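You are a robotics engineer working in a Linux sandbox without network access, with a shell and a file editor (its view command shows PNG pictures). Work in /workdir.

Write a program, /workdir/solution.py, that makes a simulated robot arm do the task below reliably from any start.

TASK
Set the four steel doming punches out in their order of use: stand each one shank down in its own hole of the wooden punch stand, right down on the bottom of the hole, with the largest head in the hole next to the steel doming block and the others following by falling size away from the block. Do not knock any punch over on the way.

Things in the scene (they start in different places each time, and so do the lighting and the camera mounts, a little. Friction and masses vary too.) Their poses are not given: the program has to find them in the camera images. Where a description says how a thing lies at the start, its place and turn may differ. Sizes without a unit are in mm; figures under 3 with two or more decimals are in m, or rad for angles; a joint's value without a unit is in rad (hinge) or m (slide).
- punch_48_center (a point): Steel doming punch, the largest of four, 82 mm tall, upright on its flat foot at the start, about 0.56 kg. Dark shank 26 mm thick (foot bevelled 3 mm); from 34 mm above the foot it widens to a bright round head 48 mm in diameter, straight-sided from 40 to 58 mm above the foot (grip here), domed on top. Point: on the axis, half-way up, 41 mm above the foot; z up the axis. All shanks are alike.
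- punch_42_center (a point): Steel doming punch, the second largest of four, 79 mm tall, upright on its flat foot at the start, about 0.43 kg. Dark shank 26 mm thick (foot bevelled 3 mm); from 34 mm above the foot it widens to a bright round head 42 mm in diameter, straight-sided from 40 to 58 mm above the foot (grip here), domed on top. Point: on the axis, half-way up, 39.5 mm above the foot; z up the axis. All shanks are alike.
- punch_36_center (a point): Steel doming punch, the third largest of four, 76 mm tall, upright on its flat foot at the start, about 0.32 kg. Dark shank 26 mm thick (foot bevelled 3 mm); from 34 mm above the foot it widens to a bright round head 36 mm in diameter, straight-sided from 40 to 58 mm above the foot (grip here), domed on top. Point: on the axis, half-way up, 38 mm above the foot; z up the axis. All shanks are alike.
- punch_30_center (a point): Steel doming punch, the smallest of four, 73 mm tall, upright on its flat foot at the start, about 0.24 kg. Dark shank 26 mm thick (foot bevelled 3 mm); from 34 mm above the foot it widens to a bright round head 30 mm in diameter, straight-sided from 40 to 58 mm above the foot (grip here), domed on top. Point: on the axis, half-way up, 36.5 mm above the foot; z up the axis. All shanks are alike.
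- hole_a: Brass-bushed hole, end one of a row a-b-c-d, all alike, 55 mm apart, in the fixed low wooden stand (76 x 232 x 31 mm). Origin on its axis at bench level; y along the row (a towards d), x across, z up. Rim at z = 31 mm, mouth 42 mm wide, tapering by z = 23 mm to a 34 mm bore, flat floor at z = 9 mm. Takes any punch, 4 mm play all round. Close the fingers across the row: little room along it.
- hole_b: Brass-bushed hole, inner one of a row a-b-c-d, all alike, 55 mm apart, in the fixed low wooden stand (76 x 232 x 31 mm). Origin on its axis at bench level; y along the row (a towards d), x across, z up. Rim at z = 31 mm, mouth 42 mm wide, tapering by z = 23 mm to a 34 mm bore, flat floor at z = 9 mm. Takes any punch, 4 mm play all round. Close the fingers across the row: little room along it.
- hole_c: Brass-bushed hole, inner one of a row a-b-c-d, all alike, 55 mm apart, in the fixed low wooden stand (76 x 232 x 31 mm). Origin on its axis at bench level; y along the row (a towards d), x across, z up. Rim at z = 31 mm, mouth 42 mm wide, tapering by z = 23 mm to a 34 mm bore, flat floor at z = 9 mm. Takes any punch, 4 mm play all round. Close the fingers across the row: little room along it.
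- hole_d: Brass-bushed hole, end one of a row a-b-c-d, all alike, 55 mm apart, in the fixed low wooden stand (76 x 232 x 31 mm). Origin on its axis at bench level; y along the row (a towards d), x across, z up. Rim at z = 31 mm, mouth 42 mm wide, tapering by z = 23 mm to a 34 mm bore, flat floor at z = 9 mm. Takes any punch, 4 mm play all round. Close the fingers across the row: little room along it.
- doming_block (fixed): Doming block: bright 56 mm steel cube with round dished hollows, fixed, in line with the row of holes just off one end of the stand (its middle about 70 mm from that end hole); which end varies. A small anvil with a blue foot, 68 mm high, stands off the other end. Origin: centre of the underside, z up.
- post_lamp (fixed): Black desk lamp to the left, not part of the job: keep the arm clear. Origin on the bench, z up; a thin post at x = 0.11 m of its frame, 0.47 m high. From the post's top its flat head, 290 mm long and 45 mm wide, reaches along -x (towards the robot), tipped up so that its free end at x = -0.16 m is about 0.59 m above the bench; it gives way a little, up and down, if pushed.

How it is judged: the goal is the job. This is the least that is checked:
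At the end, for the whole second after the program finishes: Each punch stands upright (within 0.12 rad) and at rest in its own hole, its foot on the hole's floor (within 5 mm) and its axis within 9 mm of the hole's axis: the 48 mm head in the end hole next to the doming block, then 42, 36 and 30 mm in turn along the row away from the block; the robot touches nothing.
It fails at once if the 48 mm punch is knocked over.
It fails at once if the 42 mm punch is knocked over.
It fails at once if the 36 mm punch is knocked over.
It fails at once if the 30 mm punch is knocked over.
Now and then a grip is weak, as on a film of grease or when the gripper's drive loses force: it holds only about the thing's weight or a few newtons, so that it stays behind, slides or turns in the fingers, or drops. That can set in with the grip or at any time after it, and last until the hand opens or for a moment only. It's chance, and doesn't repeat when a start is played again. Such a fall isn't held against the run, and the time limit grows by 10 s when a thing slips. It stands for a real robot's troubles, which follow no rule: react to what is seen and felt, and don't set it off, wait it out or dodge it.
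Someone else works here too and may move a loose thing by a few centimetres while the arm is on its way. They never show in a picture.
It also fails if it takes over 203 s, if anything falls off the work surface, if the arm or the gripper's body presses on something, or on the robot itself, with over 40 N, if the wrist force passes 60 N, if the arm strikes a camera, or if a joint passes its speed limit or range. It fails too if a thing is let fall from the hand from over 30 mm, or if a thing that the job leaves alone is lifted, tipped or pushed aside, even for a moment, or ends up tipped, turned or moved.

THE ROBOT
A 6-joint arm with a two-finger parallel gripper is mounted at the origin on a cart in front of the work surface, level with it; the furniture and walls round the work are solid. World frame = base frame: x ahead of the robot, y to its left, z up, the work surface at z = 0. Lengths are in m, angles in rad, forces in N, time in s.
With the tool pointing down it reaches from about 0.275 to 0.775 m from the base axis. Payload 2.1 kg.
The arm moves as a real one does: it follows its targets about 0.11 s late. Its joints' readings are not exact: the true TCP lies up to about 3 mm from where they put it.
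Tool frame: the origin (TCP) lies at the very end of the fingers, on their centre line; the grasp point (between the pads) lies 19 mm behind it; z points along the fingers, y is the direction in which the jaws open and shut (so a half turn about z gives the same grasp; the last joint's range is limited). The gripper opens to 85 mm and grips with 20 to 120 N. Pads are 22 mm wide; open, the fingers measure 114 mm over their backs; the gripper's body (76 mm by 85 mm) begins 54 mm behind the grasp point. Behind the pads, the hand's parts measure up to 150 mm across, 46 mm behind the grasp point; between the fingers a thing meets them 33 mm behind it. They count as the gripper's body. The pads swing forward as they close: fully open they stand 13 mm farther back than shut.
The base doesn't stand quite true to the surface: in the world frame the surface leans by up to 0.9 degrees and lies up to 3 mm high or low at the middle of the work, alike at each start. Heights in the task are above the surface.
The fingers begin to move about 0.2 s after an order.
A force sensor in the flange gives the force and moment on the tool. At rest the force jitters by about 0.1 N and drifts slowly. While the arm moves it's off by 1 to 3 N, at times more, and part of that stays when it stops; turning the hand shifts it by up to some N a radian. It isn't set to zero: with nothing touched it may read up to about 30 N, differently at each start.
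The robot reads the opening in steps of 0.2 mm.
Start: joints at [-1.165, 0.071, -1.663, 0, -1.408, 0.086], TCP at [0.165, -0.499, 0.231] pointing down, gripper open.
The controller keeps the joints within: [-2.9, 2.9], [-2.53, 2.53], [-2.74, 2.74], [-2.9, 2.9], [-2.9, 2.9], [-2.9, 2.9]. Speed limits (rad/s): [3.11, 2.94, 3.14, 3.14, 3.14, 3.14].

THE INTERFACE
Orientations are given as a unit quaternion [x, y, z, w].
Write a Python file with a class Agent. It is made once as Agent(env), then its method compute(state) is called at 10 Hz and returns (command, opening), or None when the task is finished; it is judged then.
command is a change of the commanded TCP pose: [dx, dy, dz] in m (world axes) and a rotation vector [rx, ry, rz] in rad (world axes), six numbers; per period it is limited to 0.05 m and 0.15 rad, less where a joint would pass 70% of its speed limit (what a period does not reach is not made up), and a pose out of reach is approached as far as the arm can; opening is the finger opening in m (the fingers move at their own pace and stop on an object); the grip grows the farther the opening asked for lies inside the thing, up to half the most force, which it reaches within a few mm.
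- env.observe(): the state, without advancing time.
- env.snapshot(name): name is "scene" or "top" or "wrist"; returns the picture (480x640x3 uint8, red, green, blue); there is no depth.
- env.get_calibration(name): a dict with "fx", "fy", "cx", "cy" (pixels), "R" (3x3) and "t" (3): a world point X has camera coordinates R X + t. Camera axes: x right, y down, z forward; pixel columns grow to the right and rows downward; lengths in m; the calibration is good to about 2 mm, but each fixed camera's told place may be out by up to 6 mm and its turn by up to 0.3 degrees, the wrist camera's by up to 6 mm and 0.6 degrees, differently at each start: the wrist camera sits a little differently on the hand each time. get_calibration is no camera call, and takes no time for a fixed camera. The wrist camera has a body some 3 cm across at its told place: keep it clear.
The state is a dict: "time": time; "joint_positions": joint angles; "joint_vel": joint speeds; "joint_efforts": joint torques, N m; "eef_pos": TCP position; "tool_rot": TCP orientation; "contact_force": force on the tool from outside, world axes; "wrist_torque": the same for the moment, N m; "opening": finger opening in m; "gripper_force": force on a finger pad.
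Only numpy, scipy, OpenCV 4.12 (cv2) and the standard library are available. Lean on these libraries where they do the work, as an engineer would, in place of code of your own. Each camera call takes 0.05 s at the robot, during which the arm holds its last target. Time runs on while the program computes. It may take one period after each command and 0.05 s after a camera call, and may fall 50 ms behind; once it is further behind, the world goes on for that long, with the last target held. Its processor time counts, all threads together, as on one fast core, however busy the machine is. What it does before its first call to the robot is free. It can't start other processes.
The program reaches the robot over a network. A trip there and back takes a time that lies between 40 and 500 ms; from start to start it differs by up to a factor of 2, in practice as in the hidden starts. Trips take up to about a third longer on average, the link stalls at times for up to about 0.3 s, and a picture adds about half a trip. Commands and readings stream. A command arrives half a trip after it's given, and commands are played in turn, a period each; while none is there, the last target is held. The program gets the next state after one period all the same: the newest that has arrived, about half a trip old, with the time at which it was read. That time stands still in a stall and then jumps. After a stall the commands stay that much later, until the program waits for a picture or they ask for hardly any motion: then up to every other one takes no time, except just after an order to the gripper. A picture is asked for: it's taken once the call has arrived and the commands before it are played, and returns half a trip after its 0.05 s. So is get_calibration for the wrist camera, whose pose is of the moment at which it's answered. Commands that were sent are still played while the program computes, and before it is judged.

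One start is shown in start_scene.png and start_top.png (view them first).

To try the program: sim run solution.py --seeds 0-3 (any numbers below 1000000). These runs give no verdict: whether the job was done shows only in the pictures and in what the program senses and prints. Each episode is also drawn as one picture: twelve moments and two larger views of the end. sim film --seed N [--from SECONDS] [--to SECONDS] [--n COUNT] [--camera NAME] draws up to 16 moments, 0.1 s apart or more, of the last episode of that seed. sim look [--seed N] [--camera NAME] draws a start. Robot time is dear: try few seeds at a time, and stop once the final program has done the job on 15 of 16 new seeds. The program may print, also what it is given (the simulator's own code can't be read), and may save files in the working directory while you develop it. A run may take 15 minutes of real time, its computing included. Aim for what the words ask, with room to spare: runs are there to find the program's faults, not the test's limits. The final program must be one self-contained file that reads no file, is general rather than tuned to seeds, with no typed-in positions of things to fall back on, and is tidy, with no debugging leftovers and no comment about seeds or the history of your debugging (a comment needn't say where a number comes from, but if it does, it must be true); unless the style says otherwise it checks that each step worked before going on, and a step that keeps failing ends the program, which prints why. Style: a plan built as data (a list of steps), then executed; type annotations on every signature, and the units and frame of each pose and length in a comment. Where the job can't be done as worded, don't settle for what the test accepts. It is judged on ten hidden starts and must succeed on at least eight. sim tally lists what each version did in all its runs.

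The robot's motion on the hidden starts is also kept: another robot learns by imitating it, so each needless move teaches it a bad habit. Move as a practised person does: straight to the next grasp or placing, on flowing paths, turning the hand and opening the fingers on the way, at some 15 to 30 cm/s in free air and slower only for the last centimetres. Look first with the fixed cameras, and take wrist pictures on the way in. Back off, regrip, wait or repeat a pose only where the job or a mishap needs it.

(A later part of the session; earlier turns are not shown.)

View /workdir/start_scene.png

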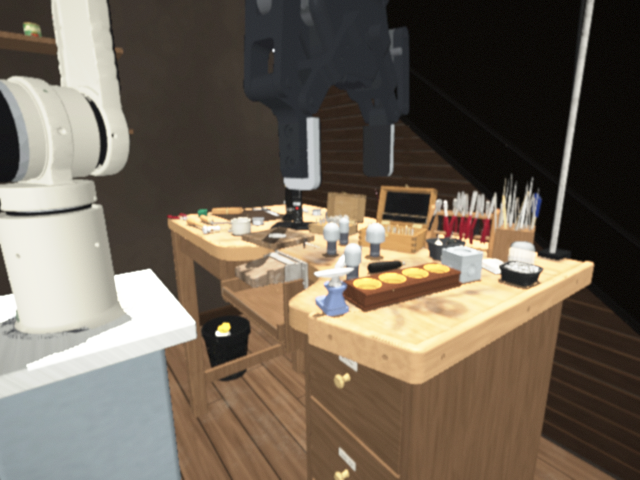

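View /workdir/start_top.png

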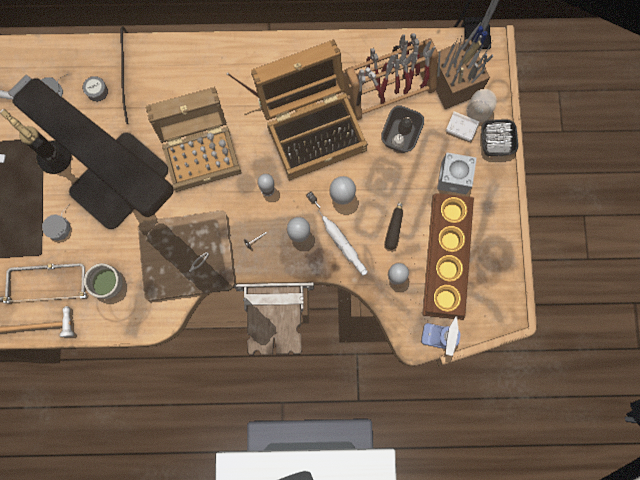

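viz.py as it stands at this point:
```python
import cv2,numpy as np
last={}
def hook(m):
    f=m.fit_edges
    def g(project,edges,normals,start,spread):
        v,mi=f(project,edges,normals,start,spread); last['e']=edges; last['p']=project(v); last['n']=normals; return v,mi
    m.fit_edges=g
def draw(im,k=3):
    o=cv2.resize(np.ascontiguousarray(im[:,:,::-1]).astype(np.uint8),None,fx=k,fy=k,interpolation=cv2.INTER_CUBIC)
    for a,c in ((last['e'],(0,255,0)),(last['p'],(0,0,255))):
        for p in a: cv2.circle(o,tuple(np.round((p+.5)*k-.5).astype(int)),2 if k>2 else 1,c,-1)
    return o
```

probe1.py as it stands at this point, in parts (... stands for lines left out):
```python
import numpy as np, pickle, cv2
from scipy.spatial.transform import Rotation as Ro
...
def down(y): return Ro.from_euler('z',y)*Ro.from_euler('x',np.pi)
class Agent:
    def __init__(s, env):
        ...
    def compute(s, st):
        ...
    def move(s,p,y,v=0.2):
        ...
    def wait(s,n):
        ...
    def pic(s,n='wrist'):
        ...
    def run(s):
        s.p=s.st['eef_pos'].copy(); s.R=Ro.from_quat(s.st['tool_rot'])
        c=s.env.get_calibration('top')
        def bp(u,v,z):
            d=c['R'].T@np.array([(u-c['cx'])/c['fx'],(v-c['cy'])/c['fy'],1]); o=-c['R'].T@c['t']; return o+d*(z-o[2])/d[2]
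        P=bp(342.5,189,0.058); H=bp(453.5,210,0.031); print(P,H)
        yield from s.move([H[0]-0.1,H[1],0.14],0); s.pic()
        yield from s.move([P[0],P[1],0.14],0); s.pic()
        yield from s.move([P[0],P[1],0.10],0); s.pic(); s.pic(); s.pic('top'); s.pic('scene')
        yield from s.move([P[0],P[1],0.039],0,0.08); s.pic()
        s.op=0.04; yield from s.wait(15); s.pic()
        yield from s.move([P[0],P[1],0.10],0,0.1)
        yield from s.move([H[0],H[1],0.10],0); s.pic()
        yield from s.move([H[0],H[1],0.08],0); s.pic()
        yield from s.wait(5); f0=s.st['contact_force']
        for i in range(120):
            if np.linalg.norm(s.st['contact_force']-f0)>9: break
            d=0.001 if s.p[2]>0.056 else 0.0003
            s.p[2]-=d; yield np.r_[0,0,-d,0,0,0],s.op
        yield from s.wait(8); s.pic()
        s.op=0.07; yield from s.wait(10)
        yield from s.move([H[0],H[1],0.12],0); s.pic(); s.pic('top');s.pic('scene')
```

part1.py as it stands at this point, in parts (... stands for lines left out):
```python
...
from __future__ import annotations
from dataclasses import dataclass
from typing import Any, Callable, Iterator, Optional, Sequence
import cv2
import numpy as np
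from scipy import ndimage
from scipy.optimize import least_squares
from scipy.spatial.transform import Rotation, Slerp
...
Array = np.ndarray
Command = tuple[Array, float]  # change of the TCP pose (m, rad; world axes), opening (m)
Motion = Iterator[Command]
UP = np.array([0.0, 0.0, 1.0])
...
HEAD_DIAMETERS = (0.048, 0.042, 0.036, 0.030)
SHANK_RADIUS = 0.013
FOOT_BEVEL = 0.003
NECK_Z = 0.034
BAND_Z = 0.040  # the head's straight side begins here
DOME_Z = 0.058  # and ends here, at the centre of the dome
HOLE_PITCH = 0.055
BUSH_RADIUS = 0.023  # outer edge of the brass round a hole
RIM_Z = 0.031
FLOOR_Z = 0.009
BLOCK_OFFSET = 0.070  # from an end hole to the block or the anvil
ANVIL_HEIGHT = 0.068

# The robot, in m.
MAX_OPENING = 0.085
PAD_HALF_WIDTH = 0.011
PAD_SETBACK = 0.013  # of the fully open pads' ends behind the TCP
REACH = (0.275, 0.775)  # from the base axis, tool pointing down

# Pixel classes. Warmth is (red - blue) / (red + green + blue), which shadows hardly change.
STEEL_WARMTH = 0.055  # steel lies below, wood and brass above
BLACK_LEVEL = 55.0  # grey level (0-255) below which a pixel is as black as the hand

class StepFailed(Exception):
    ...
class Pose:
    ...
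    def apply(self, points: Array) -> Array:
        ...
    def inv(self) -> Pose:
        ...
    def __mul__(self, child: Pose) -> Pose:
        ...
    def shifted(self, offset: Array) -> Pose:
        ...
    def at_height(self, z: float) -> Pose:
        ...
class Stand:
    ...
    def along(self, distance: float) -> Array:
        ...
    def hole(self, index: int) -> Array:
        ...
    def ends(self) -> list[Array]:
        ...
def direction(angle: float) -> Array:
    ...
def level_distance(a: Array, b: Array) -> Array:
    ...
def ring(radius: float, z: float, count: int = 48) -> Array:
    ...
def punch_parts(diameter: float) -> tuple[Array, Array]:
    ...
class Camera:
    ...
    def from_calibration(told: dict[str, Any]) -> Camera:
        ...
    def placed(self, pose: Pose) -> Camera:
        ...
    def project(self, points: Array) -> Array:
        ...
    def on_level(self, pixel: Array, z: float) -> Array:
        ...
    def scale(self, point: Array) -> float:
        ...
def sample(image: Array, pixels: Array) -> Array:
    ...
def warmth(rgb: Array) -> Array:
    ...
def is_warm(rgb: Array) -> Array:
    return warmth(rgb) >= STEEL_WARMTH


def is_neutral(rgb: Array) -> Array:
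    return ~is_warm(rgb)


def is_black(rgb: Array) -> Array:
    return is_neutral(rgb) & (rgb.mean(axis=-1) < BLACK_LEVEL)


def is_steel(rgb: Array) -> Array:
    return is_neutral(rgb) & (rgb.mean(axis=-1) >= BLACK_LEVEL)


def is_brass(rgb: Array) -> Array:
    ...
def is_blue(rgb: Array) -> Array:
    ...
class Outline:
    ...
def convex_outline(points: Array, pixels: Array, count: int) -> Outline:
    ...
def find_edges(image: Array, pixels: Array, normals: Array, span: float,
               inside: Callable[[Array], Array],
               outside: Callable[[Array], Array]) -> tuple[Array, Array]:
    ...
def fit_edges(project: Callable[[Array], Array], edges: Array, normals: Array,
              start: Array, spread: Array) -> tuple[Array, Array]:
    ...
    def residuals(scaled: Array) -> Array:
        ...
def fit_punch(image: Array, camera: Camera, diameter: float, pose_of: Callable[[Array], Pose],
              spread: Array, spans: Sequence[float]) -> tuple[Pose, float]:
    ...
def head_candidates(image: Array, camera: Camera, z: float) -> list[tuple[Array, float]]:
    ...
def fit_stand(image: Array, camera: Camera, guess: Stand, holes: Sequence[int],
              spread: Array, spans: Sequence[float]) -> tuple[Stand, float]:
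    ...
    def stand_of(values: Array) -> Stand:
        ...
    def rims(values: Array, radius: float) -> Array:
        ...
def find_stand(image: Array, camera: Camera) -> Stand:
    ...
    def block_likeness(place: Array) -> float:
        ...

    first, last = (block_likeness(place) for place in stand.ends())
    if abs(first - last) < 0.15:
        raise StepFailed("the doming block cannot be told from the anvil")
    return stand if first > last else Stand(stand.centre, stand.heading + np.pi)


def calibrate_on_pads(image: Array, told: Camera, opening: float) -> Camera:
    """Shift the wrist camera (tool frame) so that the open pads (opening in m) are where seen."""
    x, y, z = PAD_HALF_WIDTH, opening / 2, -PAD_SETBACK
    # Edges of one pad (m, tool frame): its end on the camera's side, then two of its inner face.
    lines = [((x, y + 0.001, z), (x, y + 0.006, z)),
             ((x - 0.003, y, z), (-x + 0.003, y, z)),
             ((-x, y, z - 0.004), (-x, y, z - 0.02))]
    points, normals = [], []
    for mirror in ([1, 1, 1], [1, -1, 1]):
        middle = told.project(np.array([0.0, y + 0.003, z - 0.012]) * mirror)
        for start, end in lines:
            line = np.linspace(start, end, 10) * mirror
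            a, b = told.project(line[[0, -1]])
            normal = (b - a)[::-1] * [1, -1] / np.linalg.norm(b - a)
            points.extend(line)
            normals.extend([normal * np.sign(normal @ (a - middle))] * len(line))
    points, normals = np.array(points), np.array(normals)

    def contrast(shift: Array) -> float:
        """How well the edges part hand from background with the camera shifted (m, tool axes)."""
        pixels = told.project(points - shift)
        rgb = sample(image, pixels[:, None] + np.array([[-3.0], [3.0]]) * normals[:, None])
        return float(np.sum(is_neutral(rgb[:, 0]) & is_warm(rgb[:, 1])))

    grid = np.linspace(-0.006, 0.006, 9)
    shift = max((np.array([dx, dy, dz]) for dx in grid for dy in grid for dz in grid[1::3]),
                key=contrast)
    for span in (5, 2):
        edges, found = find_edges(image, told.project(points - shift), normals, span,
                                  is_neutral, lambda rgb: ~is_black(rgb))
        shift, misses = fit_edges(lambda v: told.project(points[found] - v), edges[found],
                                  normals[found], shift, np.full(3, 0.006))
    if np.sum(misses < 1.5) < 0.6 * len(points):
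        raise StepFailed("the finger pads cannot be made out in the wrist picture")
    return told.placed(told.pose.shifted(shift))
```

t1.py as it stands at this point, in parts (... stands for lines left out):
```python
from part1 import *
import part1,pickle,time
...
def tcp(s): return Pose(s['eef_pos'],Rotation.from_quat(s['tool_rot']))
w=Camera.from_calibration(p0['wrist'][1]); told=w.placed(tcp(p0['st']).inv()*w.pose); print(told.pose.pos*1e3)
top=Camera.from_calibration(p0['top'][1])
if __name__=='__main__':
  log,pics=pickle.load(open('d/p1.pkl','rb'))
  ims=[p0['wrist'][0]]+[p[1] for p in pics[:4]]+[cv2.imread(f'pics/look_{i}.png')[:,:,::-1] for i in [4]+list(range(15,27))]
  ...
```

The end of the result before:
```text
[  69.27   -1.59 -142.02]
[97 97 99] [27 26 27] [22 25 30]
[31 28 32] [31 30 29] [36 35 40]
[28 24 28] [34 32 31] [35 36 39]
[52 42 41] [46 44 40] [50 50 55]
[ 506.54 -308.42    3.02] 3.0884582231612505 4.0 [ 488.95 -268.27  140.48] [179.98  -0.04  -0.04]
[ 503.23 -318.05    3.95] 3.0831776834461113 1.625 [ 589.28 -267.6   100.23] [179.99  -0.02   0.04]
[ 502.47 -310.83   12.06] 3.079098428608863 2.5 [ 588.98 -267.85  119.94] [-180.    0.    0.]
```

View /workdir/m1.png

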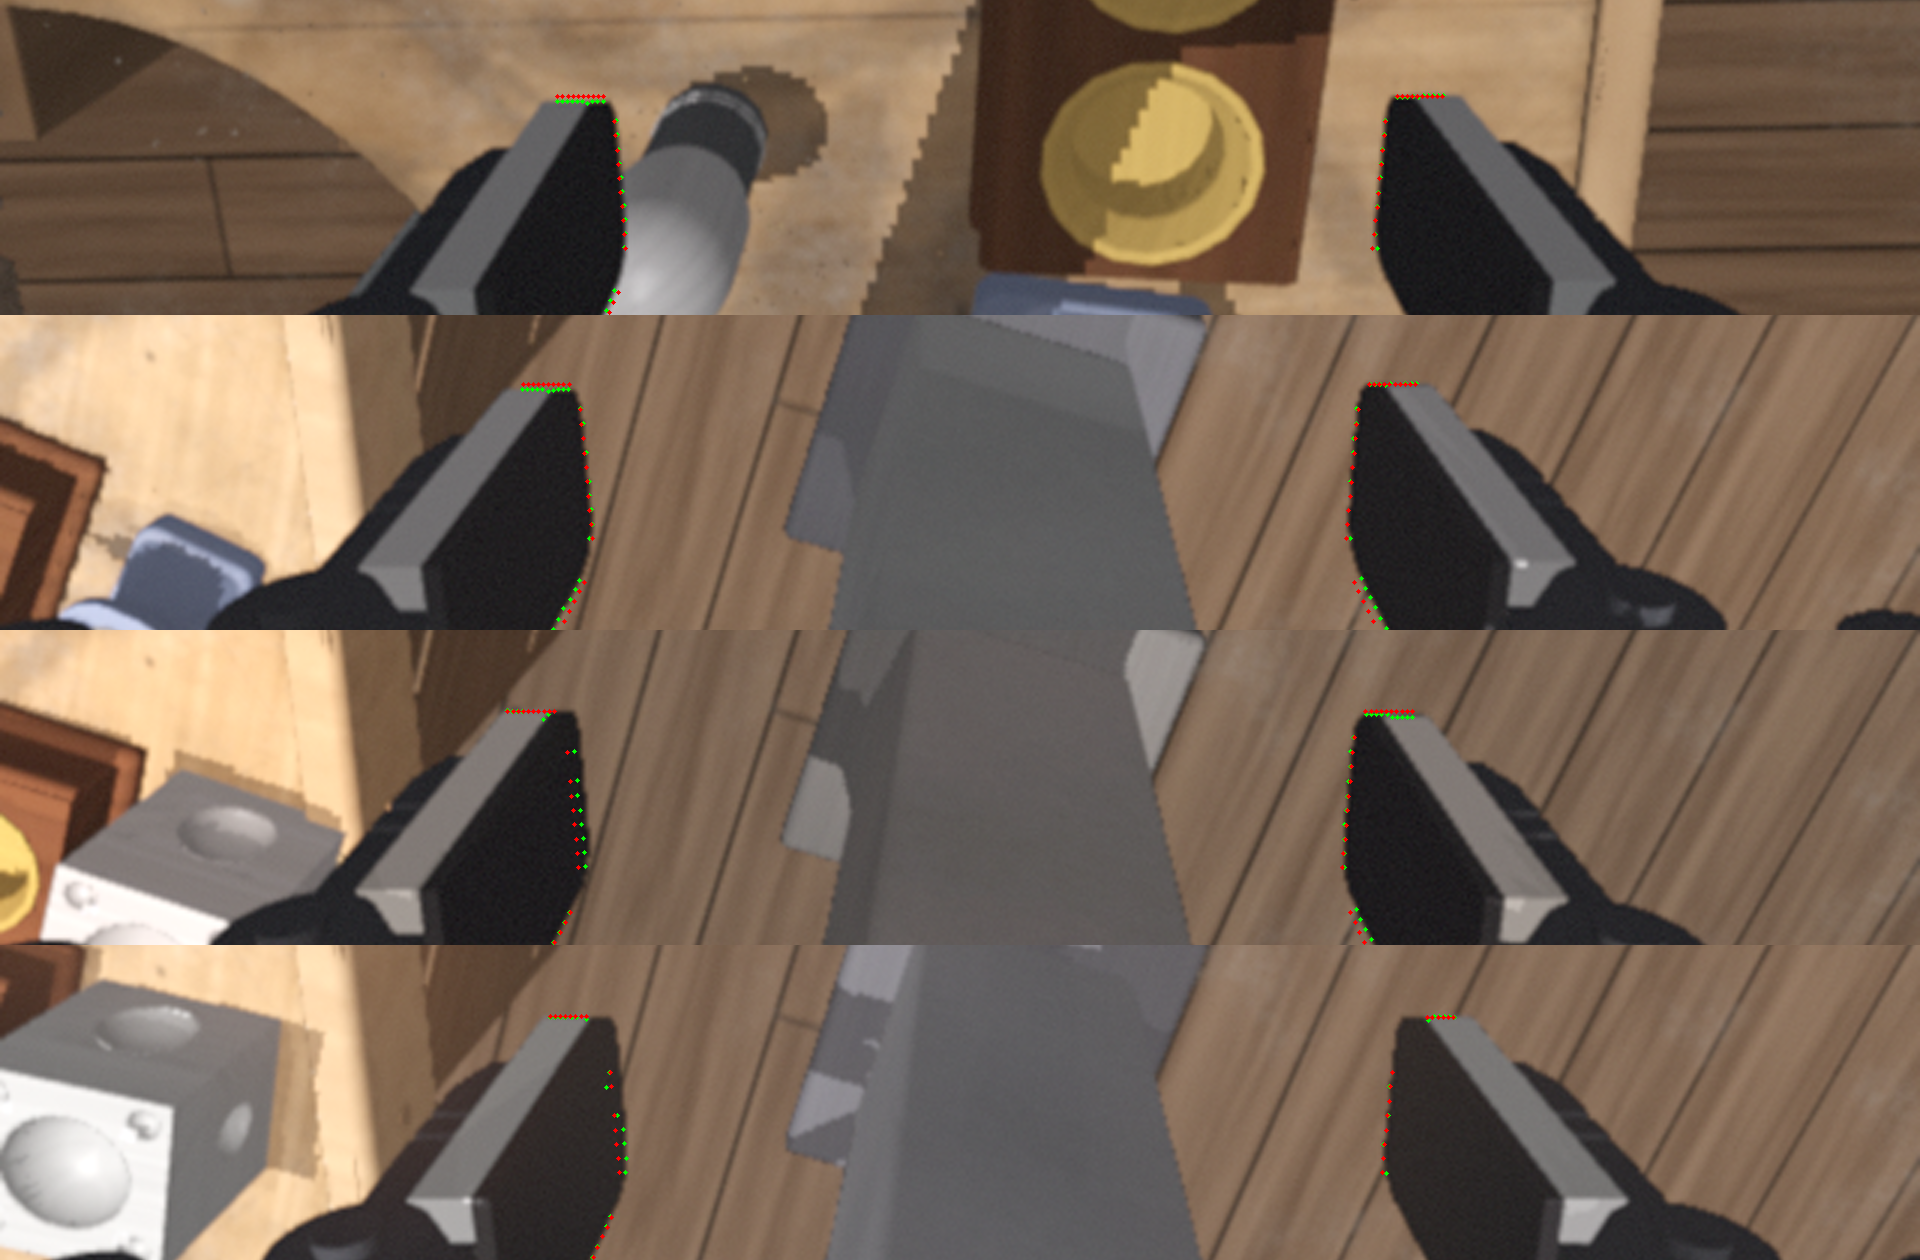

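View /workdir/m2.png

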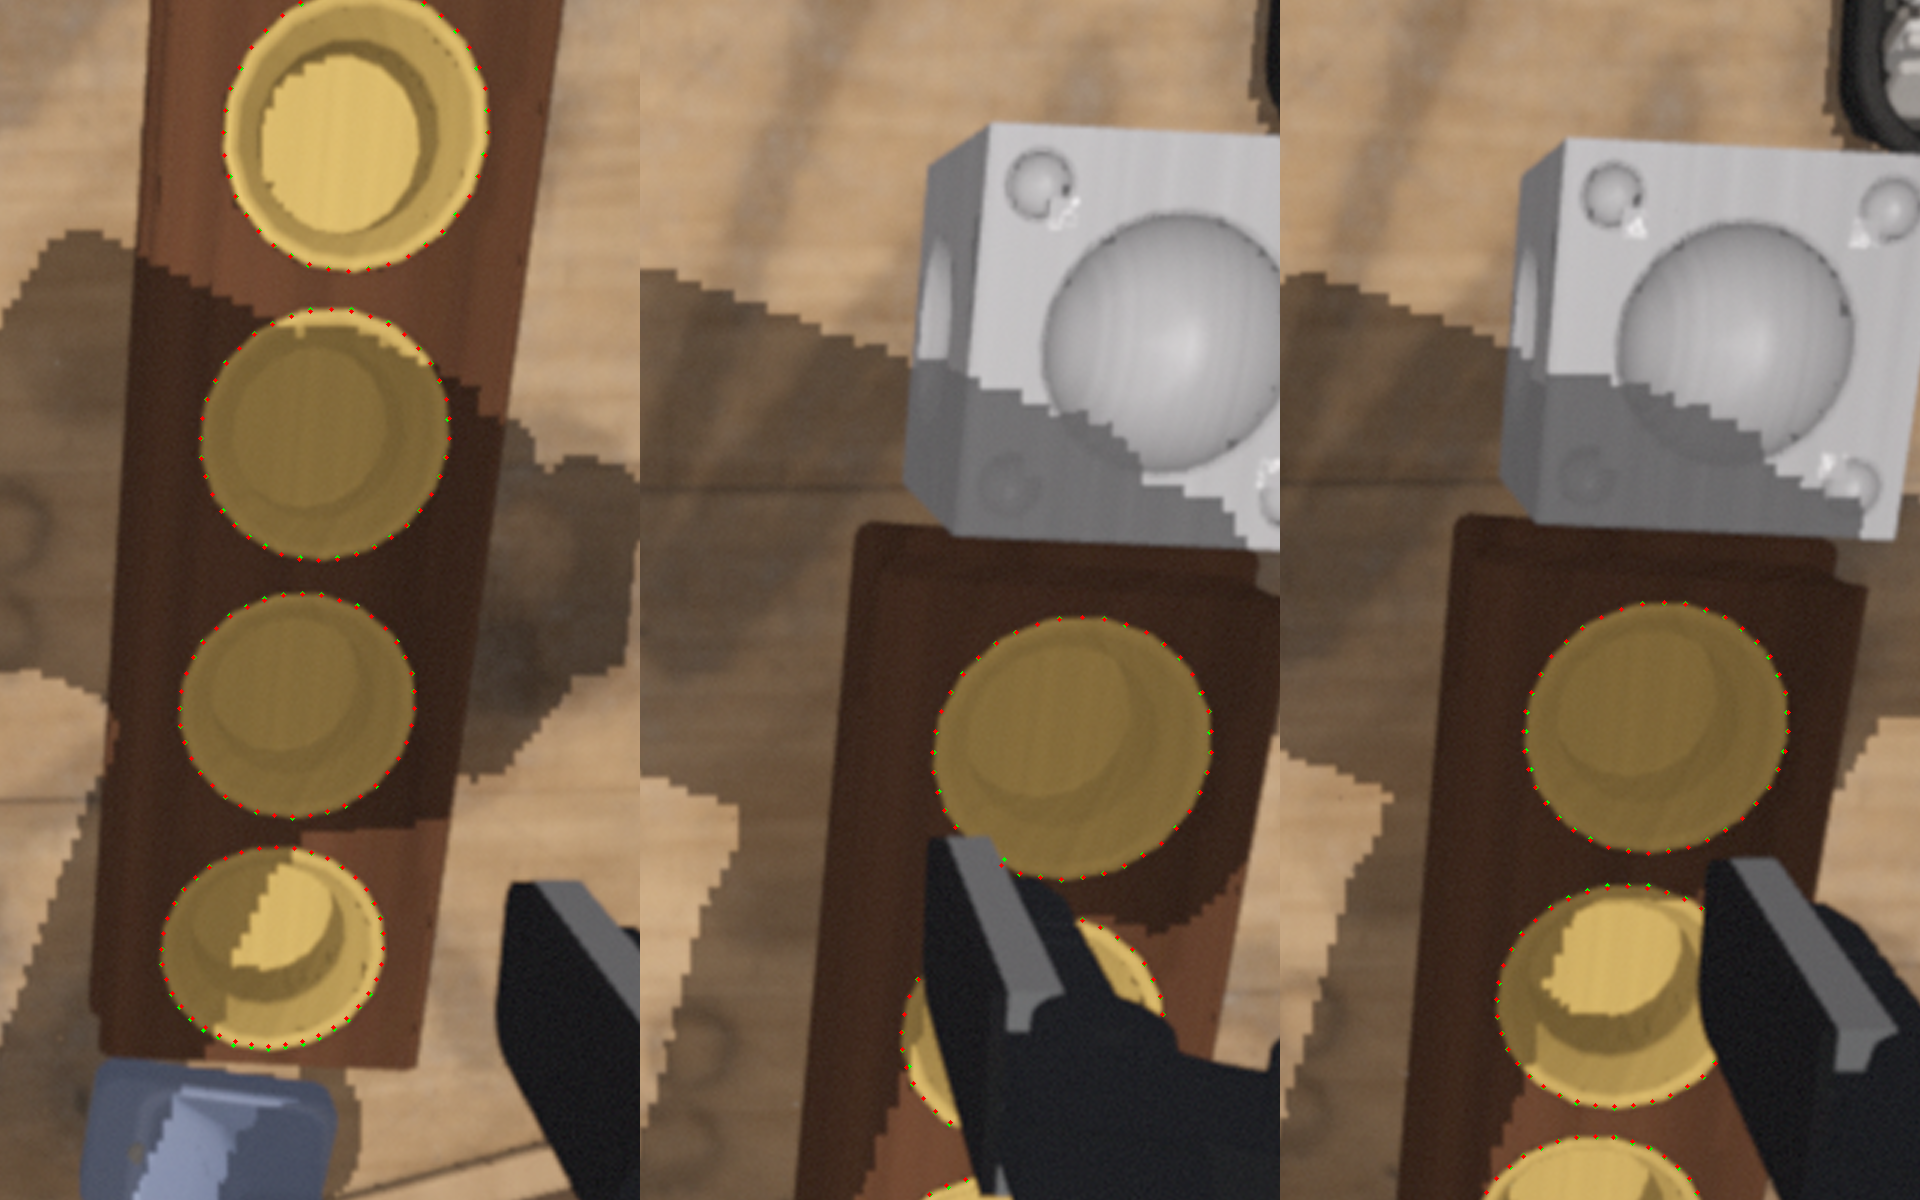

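```bash
cd /workdir; sed -i 's/^BUSH_RADIUS = 0.023/BUSH_RADIUS = 0.024/' part1.py; python - <<'E'
s=open('probe1.py').read()
s=s[:s.index("        c=s.env.get_calibration")].replace('p1.pkl','p2.pkl')+'''
        for p,y in [([.47,-.30,.15],-1.5),([.49,-.28,.20],0),([.49,-.30,.11],0),([.50,-.31,.14],1.5),([.591,.099,.105],0)]:
            if p[1]>0: yield from s.move([.591,.099,.14],0,.3)
            yield from s.move(p,y); yield from s.wait(8); s.pic()
        yield from s.move([.591,.099,0.041],0,0.08)
        for op in (.056,.0475,.047,.046,.044,.040,.047):
            s.op=op; yield from s.wait(8)
        s.pic()
        f0=s.st['contact_force']
        for i in range(45):
            if np.linalg.norm(s.st['contact_force']-f0)>35: break
            s.p[2]-=.00015; yield np.r_[0,0,-.00015,0,0,0],s.op
        yield from s.wait(4)
        yield from s.move([.591,.099,0.15],0,0.1)
        yield from s.move([.589,-.3128,0.15],0); yield from s.move([.589,-.3128,0.095],0,.1); yield from s.wait(8); s.pic()
        f0=s.env.observe()['contact_force']
        yield from s.move([.589,-.3128,0.056],0,.05)
        for i in range(45):
            if np.linalg.norm(s.st['contact_force']-f0)>5: break
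            s.p[2]-=.0002; yield np.r_[0,0,-.0002,0,0,0],s.op
        s.op=0.07; yield from s.wait(6)
        yield from s.move([.589,-.3128,0.13],0,.1); yield from s.wait(8); s.pic();s.pic('scene')
'''
open('probe2.py','w').write(s)
E
sim run probe2.py --seeds 0; python -c "
import pickle,cv2,numpy as np
np.set_printoptions(precision=1,suppress=True,linewidth=200)
log,pics=pickle.load(open('d/p2.pkl','rb'))
t=pics[4][2]['time']
for s,p,o in log[::3]:
  if s['time']>t: print('%.2f'%s['time'],p[2:]*1e3,s['eef_pos']*1e3,s['contact_force'],o,round(s['opening']*1e3,1),round(s['gripper_force'],1))
L=[p[1][:,:,::-1] for p in pics]
cv2.imwrite('m1.png',np.vstack([np.hstack(L[i:i+3]) for i in (0,3,6)]))
"
```

View /workdir/m1.png

```text
seed 0: ran (44.18 s)
  peaks (forces smoothed over 0.04 s; joint_speed as a share of its limit): {'wrist_N': 20.02, 'joint_speed': 0.47}
  printed:
    pic 2.4417 3.4833 [ 0.     -0.0002  0.0002]
    pic 6.4833 7.325 [ 0.0001 -0.0002  0.0002]
    pic 8.7167 9.75 [ 0.0001 -0.0002  0.0005]
    pic 12.8083 13.75 [ 0.0001 -0.0002  0.0002]
    pic 17.4167 18.375 [ 0.     -0.0002  0.0001]
    pic 24.8917 25.7833 [ 0.0001 -0.0002  0.0003]
    pic 35.3333 36.2417 [ 0.0001 -0.0002  0.0002]
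    pic 40.7 41.7167 [ 0.0001 -0.0002  0.0002]
    pic 40.7 42.575 [ 0.0001 -0.0002  0.0002]
seed 0 drawn, picture: /workdir/pics/film_4_0.png
1 run
18.49 [96.9] [591.   98.8 105.1] [-4.7  0.8 -7.8] 0.085 85.1 0.0
18.76 [67.7] [591.   98.8 105.2] [-5.   0.9 -7.9] 0.085 85.1 0.0
19.02 [43.2] [591.1  98.9 105.2] [-4.7  0.5 -7.8] 0.085 85.1 0.0
19.32 [41.] [591.2  98.9  95.7] [-4.6  1.1 -7.2] 0.056 85.1 0.0
19.55 [41.] [591.   98.8  75. ] [-4.5  1.6 -7.6] 0.056 85.1 0.0
19.94 [41.] [590.7  98.7  42.9] [-4.7  1.5 -7.3] 0.056 85.1 0.0
20.26 [41.] [591.2  98.8  41.3] [-4.2  2.1 -7. ] 0.0475 67.0 0.0
20.57 [41.] [591.1  98.8  41.3] [-3.8  1.6 -7.1] 0.0475 56.0 0.1
20.88 [41.] [591.2  98.6  41.3] [-3.8 -1.  -5.4] 0.047 53.6 0.5
21.16 [41.] [591.1  98.6  41.3] [-4.3  1.4 -7.6] 0.047 47.5 0.9
21.48 [41.] [591.1  98.6  41.2] [-4.3  1.4 -7.1] 0.047 47.5 0.9
21.78 [41.] [591.1  98.7  41.3] [-4.   0.8 -3.7] 0.046 47.1 6.1
22.04 [41.] [591.1  98.7  41.3] [-4.1  0.8 -4. ] 0.046 47.1 6.2
22.33 [41.] [591.1  98.7  41.3] [-4.1  1.  -3.8] 0.046 47.1 6.2
22.68 [41.] [591.2  98.7  41.4] [-4.7 -0.6 -0.4] 0.044 46.5 23.6
22.99 [41.] [591.2  98.7  41.4] [-4.6  0.1 -0.3] 0.044 46.5 23.6
23.24 [41.] [591.2  98.7  41.4] [-4.8 -0.4 -0.2] 0.04 46.5 23.6
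23.48 [41.] [591.3  98.7  41.6] [-5.4  0.1 -0.1] 0.04 45.5 60.1
23.83 [41.] [591.3  98.7  41.7] [-5.5  0.2  0.1] 0.04 45.5 60.1
24.06 [41.] [591.3  98.7  41.7] [-5.5  0.2 -0.1] 0.047 45.5 60.1
24.47 [41.] [591.3  98.7  41.7] [-5.5  0.4  0. ] 0.047 45.5 60.1
24.79 [41.] [591.3  98.7  41.7] [-5.5  0.1 -0.1] 0.047 45.5 60.1
26.04 [40.6] [591.1  98.8  41.3] [-4.1  1.6 -6.9] 0.047 47.1 7.8
26.33 [40.1] [591.   98.8  41.3] [-4.   1.7 -7.1] 0.047 47.1 7.8
26.65 [39.7] [591.1  98.9  41.3] [-4.3  1.2 -7.3] 0.047 47.1 7.8
26.92 [39.2] [591.2  98.9  41.2] [-5.   0.8  0.2] 0.047 47.1 8.3
27.20 [38.8] [591.3  98.9  41.2] [-5.8  0.2  3.9] 0.047 47.1 8.6
27.53 [38.3] [591.5  98.9  41.1] [-6.3  0.5  8.8] 0.047 47.1 8.9
27.82 [37.9] [591.7  98.9  41. ] [-6.7  0.2  9.9] 0.047 47.1 8.9
28.00 [37.4] [591.8  98.9  40.9] [-7.3  0.9 10.7] 0.047 47.1 9.2
28.29 [37.] [591.9  98.9  40.5] [-7.2  0.9 11.5] 0.047 47.1 9.4
28.74 [36.5] [592.1  99.   40.1] [-6.2  0.6 10.9] 0.047 47.1 9.5
28.98 [36.1] [592.2  99.   39.8] [-6.6  1.1 12.4] 0.047 47.1 9.9
29.30 [35.6] [592.3  99.   39.4] [-6.3  1.1 12.2] 0.047 47.1 10.1
29.60 [35.2] [592.4  99.1  39. ] [-7.1  0.9 12.1] 0.047 47.1 10.1
29.95 [34.7] [592.5  99.1  38.6] [-6.7  1.4 10.1] 0.047 47.1 9.9
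30.15 [34.3] [592.6  99.1  38.2] [-6.4  0.7 12.4] 0.047 47.1 9.9
30.50 [34.3] [592.7  99.1  37.8] [-5.9  0.7 11.7] 0.047 47.1 9.8
30.85 [42.8] [592.8  99.1  37.5] [-5.8  0.8 12.1] 0.047 47.1 9.8
31.14 [77.8] [592.8  99.1  37.1] [-6.1  0.9 11.8] 0.047 47.1 9.7
31.43 [120.] [592.6  99.1  37.1] [-5.5  1.1  6.3] 0.047 47.1 9.3
31.64 [147.7] [589.2  98.3  42.2] [ -5.1   1.5 -13. ] 0.047 47.1 8.0
32.05 [150.] [591.5  98.9  94. ] [ -4.6   1.7 -12.2] 0.047 47.1 8.0
32.25 [150.] [591.2  98.8 119.7] [ -3.7   1.3 -12.9] 0.047 47.1 8.0
32.63 [150.] [591.2  98.9 149.3] [ -4.3   0.7 -11.7] 0.047 47.1 8.1
32.92 [150.] [590.7  80.5 150.1] [ -4.8   2.  -12.3] 0.047 47.1 8.0
33.13 [150.] [591.   51.8 150.4] [ -3.4   3.5 -13.2] 0.047 47.1 8.1
33.49 [150.] [590.2 -32.3 150.5] [ -4.5   2.7 -12.2] 0.047 47.1 8.0
33.83 [150.] [ 589.9 -128.5  150.9] [ -2.9   1.1 -11.2] 0.047 47.1 8.0
34.12 [135.7] [ 589.2 -212.1  150.7] [ -4.4   1.7 -11.7] 0.047 47.1 8.0
34.34 [99.1] [ 588.7 -262.3  150.5] [ -3.4   1.5 -12.3] 0.047 47.1 8.0
34.74 [95.] [ 588.9 -310.9  149.9] [ -4.2   1.4 -11.5] 0.047 47.1 8.0
35.05 [95.] [ 589.8 -312.7  132.6] [ -4.    0.9 -11.9] 0.047 47.1 8.1
35.24 [95.] [ 588.8 -312.4  106.8] [ -4.3   1.1 -11.3] 0.047 47.1 8.0
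36.44 [82.7] [ 589.1 -312.9   95.2] [ -4.5   1.1 -11.5] 0.047 47.1 8.0
36.77 [62.1] [ 589.1 -312.9   95.2] [ -4.6   0.8 -11.6] 0.047 47.1 8.0
37.10 [55.8] [ 589.6 -313.2   93.2] [ -4.1   0.9 -10.6] 0.047 47.1 8.0
37.39 [55.2] [ 589.  -312.9   73.9] [ -4.6   0.9 -11.6] 0.047 47.1 8.0
37.65 [54.6] [ 589.  -313.3   59. ] [-5.1 -2.9 -8.6] 0.047 47.1 8.1
37.89 [54.] [ 589.  -313.6   56.3] [ -4.6  -2.1 -10.6] 0.047 47.1 8.1
38.30 [53.4] [ 588.9 -313.6   55.4] [ -4.   -3.3 -11.2] 0.047 47.1 8.1
38.54 [53.2] [ 589.  -313.5   54.8] [ -4.   -4.  -10.8] 0.07 47.1 8.2
38.81 [53.2] [ 589.  -313.5   54.3] [ -4.7  -4.1 -10.9] 0.07 47.1 8.3
39.21 [65.2] [ 589.  -313.5   53.6] [ -4.8  -3.6 -10.6] 0.07 47.1 8.3
39.33 [105.7] [ 589.3 -312.8   53.5] [-4.6  2.3 -7.7] 0.07 54.2 0.0
39.75 [130.] [ 589.5 -312.3   53.5] [-4.1  1.8 -7.3] 0.07 70.0 0.0
40.08 [130.] [ 589.  -312.    75.1] [-5.5  1.7 -8.2] 0.07 70.0 0.0
40.39 [130.] [ 589.6 -312.9  118. ] [-5.3  1.5 -7.5] 0.07 70.0 0.0
40.70 [130.] [ 589.  -312.9  129.5] [-4.2  1.5 -7.4] 0.07 70.0 0.0
```

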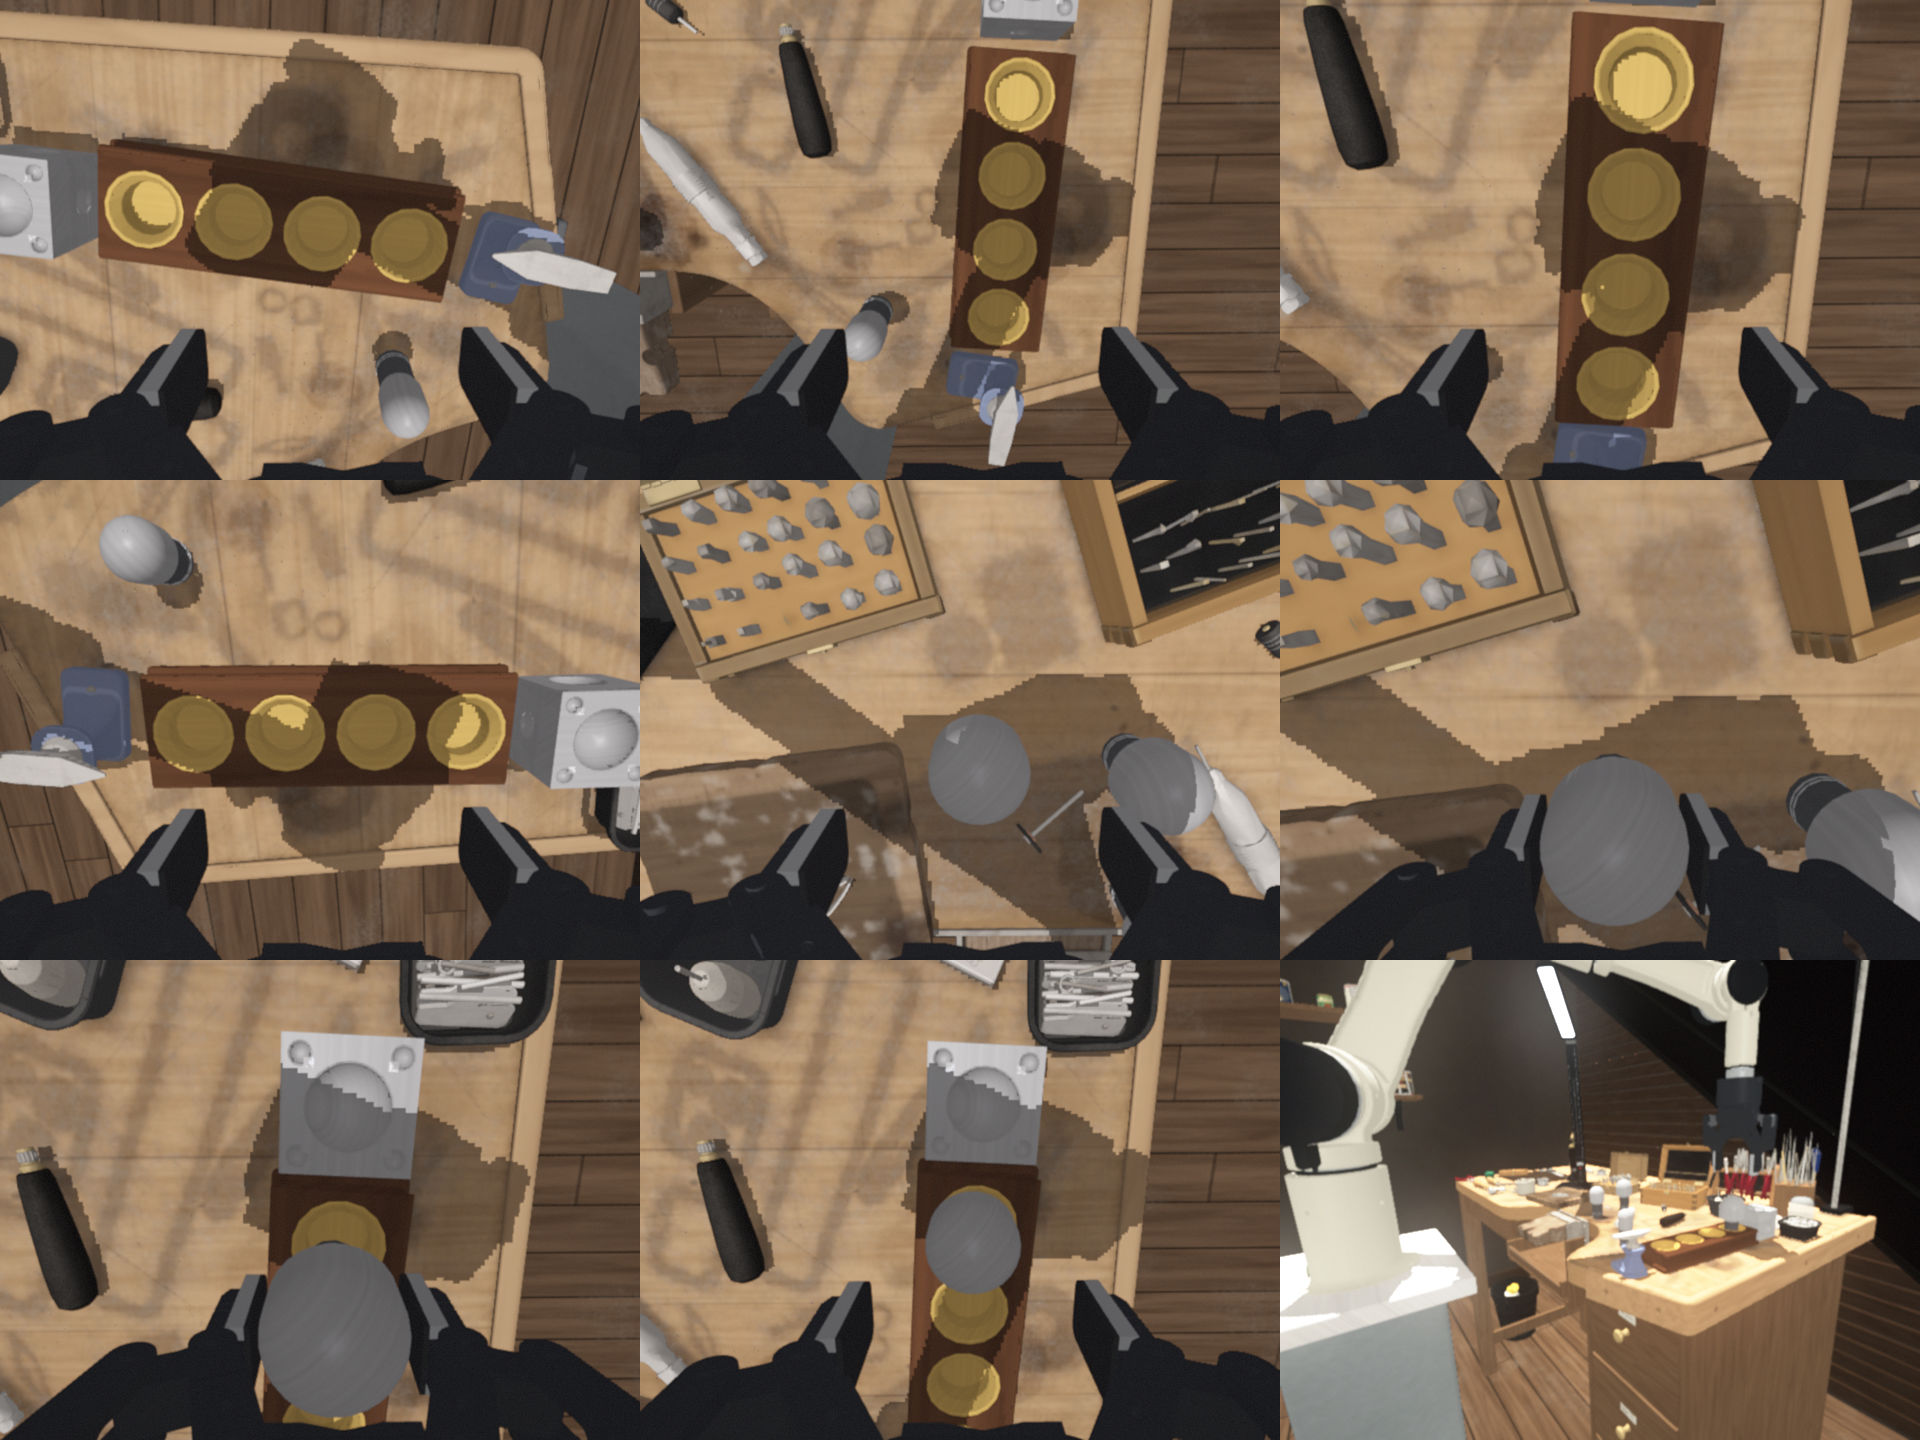

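```bash
cd /workdir; cat > t3.py <<'E'
from t1 import *
import viz; viz.hook(part1)
log,pics=pickle.load(open('d/p2.pkl','rb'))
cal=calibrate_on_pads(pics[2][1].astype(np.float32),told,0.0851); print('pads',(cal.pose.pos-told.pose.pos)*1e3)
st=find_stand(p0['top'][0].astype(np.float32),top);print('top',st.centre*1e3,st.heading)
D=[]
for i in (0,1,2,3,6,7):
    n,im,o,p=pics[i]; cam=cal.placed(tcp(o)*cal.pose)
    s,q=fit_stand(im.astype(np.float32),cam,st,range(4),np.array([.01,.01,.01,.05]),(20,6,3)); print(s.centre*1e3,s.heading,q,s.hole(0)*1e3)
    D.append((tcp(o),viz.last['e']))
def res(v):
    out=[]
    S=Pose(st.centre+v[6:9],Rotation.from_rotvec(v[9:12])*Rotation.from_euler('z',st.heading))
    for T,e in D:
        C=S.inv()*T*Pose(told.pose.pos+v[:3],Rotation.from_rotvec(v[3:6])*told.pose.rot)
        u=(e-told.centre)/(told.focal*(1+v[12])); u=u*(1+v[13]*(u**2).sum(1,keepdims=True))
        r=C.rot.apply(np.c_[u,np.ones(len(e))]); P=C.pos+r*((RIM_Z-C.pos[2])/r[:,2:])
        d=np.min([np.hypot(P[:,0]-(k-1.5)*.055,P[:,1]) for k in range(4)],0); out.append((d-.024-v[14])*1e3)
    return np.r_[np.concatenate(out),v[12:14]*W]
for W in (1e5,1):
    r=least_squares(res,np.r_[cal.pose.pos-told.pose.pos,np.zeros(12)],loss='soft_l1',f_scale=.3,x_scale=.01);v=r.x
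    print('cam',v[:3]*1e3,np.degrees(v[3:6]),'stand',(st.centre+v[6:9])*1e3,np.degrees(v[9:12]),v[12:]*100,np.std(r.fun))
E
python t3.py
```

```text
[  69.27   -1.59 -142.02]
pads [ 5.46 -1.36  1.84]
top [ 507.93 -312.02    0.01] 3.066785683553142
[ 502.6  -311.59    3.66] 3.073196599516966 4.0 [ 584.9  -317.23    3.66]
[ 502.61 -309.33    3.97] 3.076165238236163 4.0 [ 584.94 -314.73    3.97]
[ 502.93 -310.47    3.9 ] 3.074800488068008 3.95 [ 585.25 -315.97    3.9 ]
[ 500.6  -309.66    3.61] 3.0792379150067988 4.0 [ 582.94 -314.8     3.61]
[ 503.07 -311.56    2.79] 3.073786206084298 0.75 [ 585.38 -317.15    2.79]
[ 503.54 -311.16    5.57] 3.0757632242865753 2.15 [ 585.86 -316.59    5.57]
cam [   3.03   -2.68 -249.82] [-0.64  0.33  0.56] stand [ 501.17 -311.1   254.91] [-0.31  0.72 -0.18] [ 0. -0.  0.] 0.1555694595930707
cam [   3.28   -2.73 -287.6 ] [-0.65  0.32  0.56] stand [ 501.17 -311.1   291.98] [-0.31  0.71 -0.18] [ 0.29 -0.02  0.  ] 0.1547521134063553
```

```bash
cd /workdir; python - <<'E'
s=open('part1.py').read()
i=s.index("    def contrast(shift")
s=s[:i]+'''    def moved(values: Array) -> Camera:
        """The camera shifted by values[:3] (m, tool axes) and rolled by values[3] (rad)."""
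        roll = Rotation.from_rotvec(values[3] * UP)
        return told.placed(Pose(told.pose.pos + values[:3], told.pose.rot * roll))

    grid = np.linspace(-0.007, 0.007, 15)
    shifts = np.stack(np.meshgrid(grid, grid, grid[::2]), axis=-1).reshape(-1, 3)
    pixels = told.project(points - shifts[:, None])
    level = np.log(np.minimum(image.mean(axis=2), 2 * BLACK_LEVEL) + 10.0)
    contrast = sample(level, pixels + 2.5 * normals) - sample(level, pixels - 2.5 * normals)
    values = np.append(shifts[np.argmax(contrast.sum(axis=1))], 0.0)
    for span in (4, 2):
        edges, found = find_edges(image, moved(values).project(points), normals, span,
                                  is_dark, lambda rgb: ~is_black(rgb))
        values, misses = fit_edges(lambda v: moved(v).project(points[found]), edges[found],
                                   normals[found], values, np.array([0.006, 0.006, 0.006, 0.01]))
    return moved(values), float(np.exp(-misses ** 2).sum() / len(points))
'''
s=s.replace('''opening: float) -> Camera:
    """Shift the wrist camera (tool frame) so that the open pads (opening in m) are where seen."""
    x, y, z = PAD_HALF_WIDTH, opening / 2''','''XX) -> tuple[Camera, float]:
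    """Correct the wrist camera (tool frame) so that the fully open pads are where they are seen.

    Returns the camera and the share of the pads' outline that lies on an edge in the picture.
    """
    x, y, z = PAD_HALF_WIDTH, MAX_OPENING / 2''').replace(', XX)',')')
s=s.replace("((x, y + 0.001, z), (x, y + 0.006, z))","((x, y + 0.001, z), (x, y + 0.0025, z))")
s=s.replace('''def is_black(rgb: Array) -> Array:
    return is_neutral(rgb) & (rgb.mean(axis=-1) < BLACK_LEVEL)''','''def is_dark(rgb: Array) -> Array:
    return rgb.mean(axis=-1) < BLACK_LEVEL


def is_black(rgb: Array) -> Array:
    return is_neutral(rgb) & is_dark(rgb)''').replace("(rgb.mean(axis=-1) >= BLACK_LEVEL)","~is_dark(rgb)")
open('part1.py','w').write(s)
E
cat > t4.py <<'E'
from t1 import *
log,pics=pickle.load(open('d/p2.pkl','rb'))
ims=[p0['wrist'][0]]+[p[1] for p in pics[:5]]+[cv2.imread(f'pics/look_{i}.png')[:,:,::-1] for i in [4]+list(range(15,27))]
for im in ims:
    t=time.time();c,q=calibrate_on_pads(im.astype(np.float32),told); print((c.pose.pos-told.pose.pos)*1e3,np.degrees((told.pose.rot.inv()*c.pose.rot).as_rotvec()[2:]),round(q,2),round(time.time()-t,3))
cal,_=calibrate_on_pads(pics[4][1].astype(np.float32),told)
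n,im,o,p=pics[4];cam=cal.placed(tcp(o)*cal.pose)
P,q=fit_punch(im.astype(np.float32),cam,.048,lambda v:Pose(np.array([.591,.099,0])+v,Rotation.identity()),np.array([.01,.01,.004]),(12,5,2));print(P.pos*1e3,q)
for i in (5,6):
  n,im,o,p=pics[i]; H=tcp(pics[5][2]).inv()*P; c=H.apply(DOME_Z*UP);print('pred',c*1e3)
  def f(v):
    r=Rotation.from_rotvec([0,v[3],0])*H.rot
    return Pose(c+v[:3]-r.apply(DOME_Z*UP),r)
  Q,q=fit_punch(im.astype(np.float32),cal,.048,f,np.array([.004,.002,.006,.05]),(14,5,2));print(Q.apply(DOME_Z*UP)*1e3,Q.pos*1e3,q)
st=find_stand(p0['top'][0].astype(np.float32),top)
for i in (0,1,2,3,6,7):
    n,im,o,p=pics[i]; cam=cal.placed(tcp(o)*cal.pose)
    s,q=fit_stand(im.astype(np.float32),cam,st,range(4),np.array([.01,.01,.01,.05]),(20,6,3)); print(s.centre*1e3,s.heading,q,s.hole(0)*1e3)
n,im,o,p=pics[6]; cam=cal.placed(tcp(o)*cal.pose)
for a in range(6):
    s2,q=fit_stand(im.astype(np.float32),cam,Stand(s.centre+.014*direction(a)-.005*UP,s.heading),range(4),np.array([.01,.01,.003,.02]),(30,12,5,2)); print(q,s2.hole(0)*1e3)
E
python t4.py
```

```text
[  69.27   -1.59 -142.02]
[ 4.81 -1.32  2.81] [-0.13] 0.6 0.03
[ 4.82 -1.72  3.73] [0.45] 0.58 0.022
[ 5.13 -0.8   3.19] [0.38] 0.59 0.022
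[ 5.13 -0.72  3.24] [0.37] 0.59 0.023
[ 5.1  -0.78  3.23] [0.39] 0.58 0.022
[ 5.22 -0.79  2.94] [0.4] 0.59 0.023
[3.73 5.13 1.56] [1.25] 0.55 0.023
[ 6.44 -0.75  0.43] [-0.42] 0.58 0.024
[1.77 0.28 3.39] [-0.03] 0.6 0.024
[ 0.76  0.45 -3.47] [0.22] 0.62 0.025
[-2.23 -1.16 -1.59] [-0.16] 0.6 0.025
[ 2.17 -1.1   5.47] [0.42] 0.57 0.025
[1.36 1.72 2.33] [-0.64] 0.6 0.025
[3.05 1.93 3.24] [-0.14] 0.56 0.024
[ 2.12 -1.94  2.57] [-0.] 0.6 0.023
[ 5.53  4.29 -1.81] [0.23] 0.63 0.021
[ 14.7    2.66 -15.6 ] [-0.61] 0.48 0.023
[0.06 0.9  4.74] [0.] 0.61 0.022
[ 2.15 -2.7   3.62] [-0.23] 0.59 0.022
[589.67  94.47  -0.68] 0.979411192103359
pred [ -1.37   4.36 -15.97]
[ -0.23   0.46 -16.75] [-1.48  0.48 41.24] 0.6695231476584439
pred [ -1.37   4.36 -15.97]
[ -0.92   0.44 -20.72] [-3.21  0.46 37.24] 0.7017014009335102
[ 501.92 -311.58    2.47] 3.066203583921792 4.0 [ 584.19 -317.79    2.47]
[ 502.17 -310.07    2.96] 3.0694904633581177 4.0 [ 584.46 -316.01    2.96]
[ 502.61 -311.03    2.82] 3.068095104852071 3.975 [ 584.88 -317.09    2.82]
[ 501.14 -309.96    2.53] 3.072139979680405 4.0 [ 583.44 -315.68    2.53]
[ 502.87 -311.48    1.93] 3.0678764654600816 0.775 [ 585.15 -317.56    1.93]
[ 503.3  -311.12    4.48] 3.0691374722181863 2.15 [ 585.59 -317.09    4.48]
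0.775 [ 585.11 -317.56    1.78]
0.775 [ 585.1  -317.57    1.76]
0.775 [ 585.1  -317.57    1.73]
0.775 [ 585.09 -317.57    1.71]
0.775 [ 585.1  -317.57    1.73]
0.775 [ 585.1  -317.57    1.72]
```

```bash
cd /workdir; sed -i 's/((x, y + 0.001, z), (x, y + 0.0025, z))/((x - PAD_CORNER, y + 0.001, z), (x - PAD_CORNER, y + 0.0025, z))/; s/^PAD_SETBACK/PAD_CORNER = 0.0015  # what the rounded corner takes off a pad'"'"'s outline\nPAD_SETBACK/' part1.py; sed -i 's/^for im in ims:/for pc in (.001,.0015,.002,.0025,.003,.002):\n    part1.PAD_CORNER=pc; r=[calibrate_on_pads(im.astype(np.float32),told) for im in ims]; print(pc,np.mean([q for c,q in r]),np.mean([c.pose.pos-told.pose.pos for c,q in r[5:]],0)*1e3)\n&/' t4.py; python t4.py | head -38
```

```text
[  69.27   -1.59 -142.02]
0.001 0.6576281060118625 [2.21 0.54 0.96]
0.0015 0.7876930512345575 [1.63 0.47 1.14]
0.002 0.9000977104905349 [1.19 0.4  1.1 ]
0.0025 0.8710389845211784 [0.75 0.3  1.08]
0.003 0.7275627527004114 [0.34 0.23 0.98]
0.002 0.9000977104905349 [1.19 0.4  1.1 ]
[ 3.4  -1.15  2.61] [0.46] 0.94 0.022
[ 3.74 -1.21  1.95] [0.44] 0.82 0.02
[ 3.75 -1.22  1.97] [0.4] 0.96 0.021
[ 3.73 -1.22  2.01] [0.41] 0.94 0.02
[ 3.75 -1.2   1.98] [0.4] 0.96 0.021
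[ 3.81 -1.2   1.79] [0.42] 0.95 0.021
[2.43 4.69 1.72] [0.36] 0.73 0.021
[ 4.52 -0.76  0.29] [-0.41] 0.94 0.021
[-0.2   0.18  3.35] [0.06] 0.92 0.021
[-1.03  0.44 -3.82] [0.26] 0.93 0.022
[-4.08 -1.13 -1.84] [-0.19] 0.95 0.022
[ 0.32 -1.13  5.21] [0.4] 0.93 0.021
[0.28 2.31 2.32] [0.4] 0.93 0.022
[1.59 2.33 2.2 ] [-0.25] 0.91 0.022
[ 0.21 -1.98  2.43] [0.01] 0.95 0.021
[ 3.61  4.29 -1.93] [0.25] 0.93 0.022
[ 6.67 -0.52 -4.28] [-0.21] 0.51 0.023
[-1.83  0.85  4.56] [0.03] 0.95 0.022
[ 0.29 -2.73  3.41] [-0.2] 0.96 0.022
[588.26  94.88   0.46] 0.9803388014607968
pred [ -2.78   3.95 -17.12]
[ -1.64   0.05 -17.9 ] [-2.88  0.07 40.09] 0.6699804159849118
pred [ -2.78   3.95 -17.12]
[ -2.33   0.02 -21.87] [-4.62  0.04 36.09] 0.7009712926869706
[ 502.22 -310.16    3.61] 3.065771868392017 4.0 [ 584.48 -316.4     3.61]
[ 500.75 -309.67    4.11] 3.0691222917530205 4.0 [ 583.03 -315.65    4.11]
[ 501.19 -310.63    3.97] 3.06771313145475 3.975 [ 583.47 -316.71    3.97]
[ 500.64 -311.33    3.7 ] 3.071744658620406 4.0 [ 582.94 -317.09    3.7 ]
[ 501.45 -311.04    3.06] 3.0675861918758422 0.775 [ 583.73 -317.14    3.06]
[ 501.9  -310.68    5.64] 3.0687004604301205 2.15 [ 584.18 -316.69    5.64]
0.775 [ 583.68 -317.16    2.88]
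```

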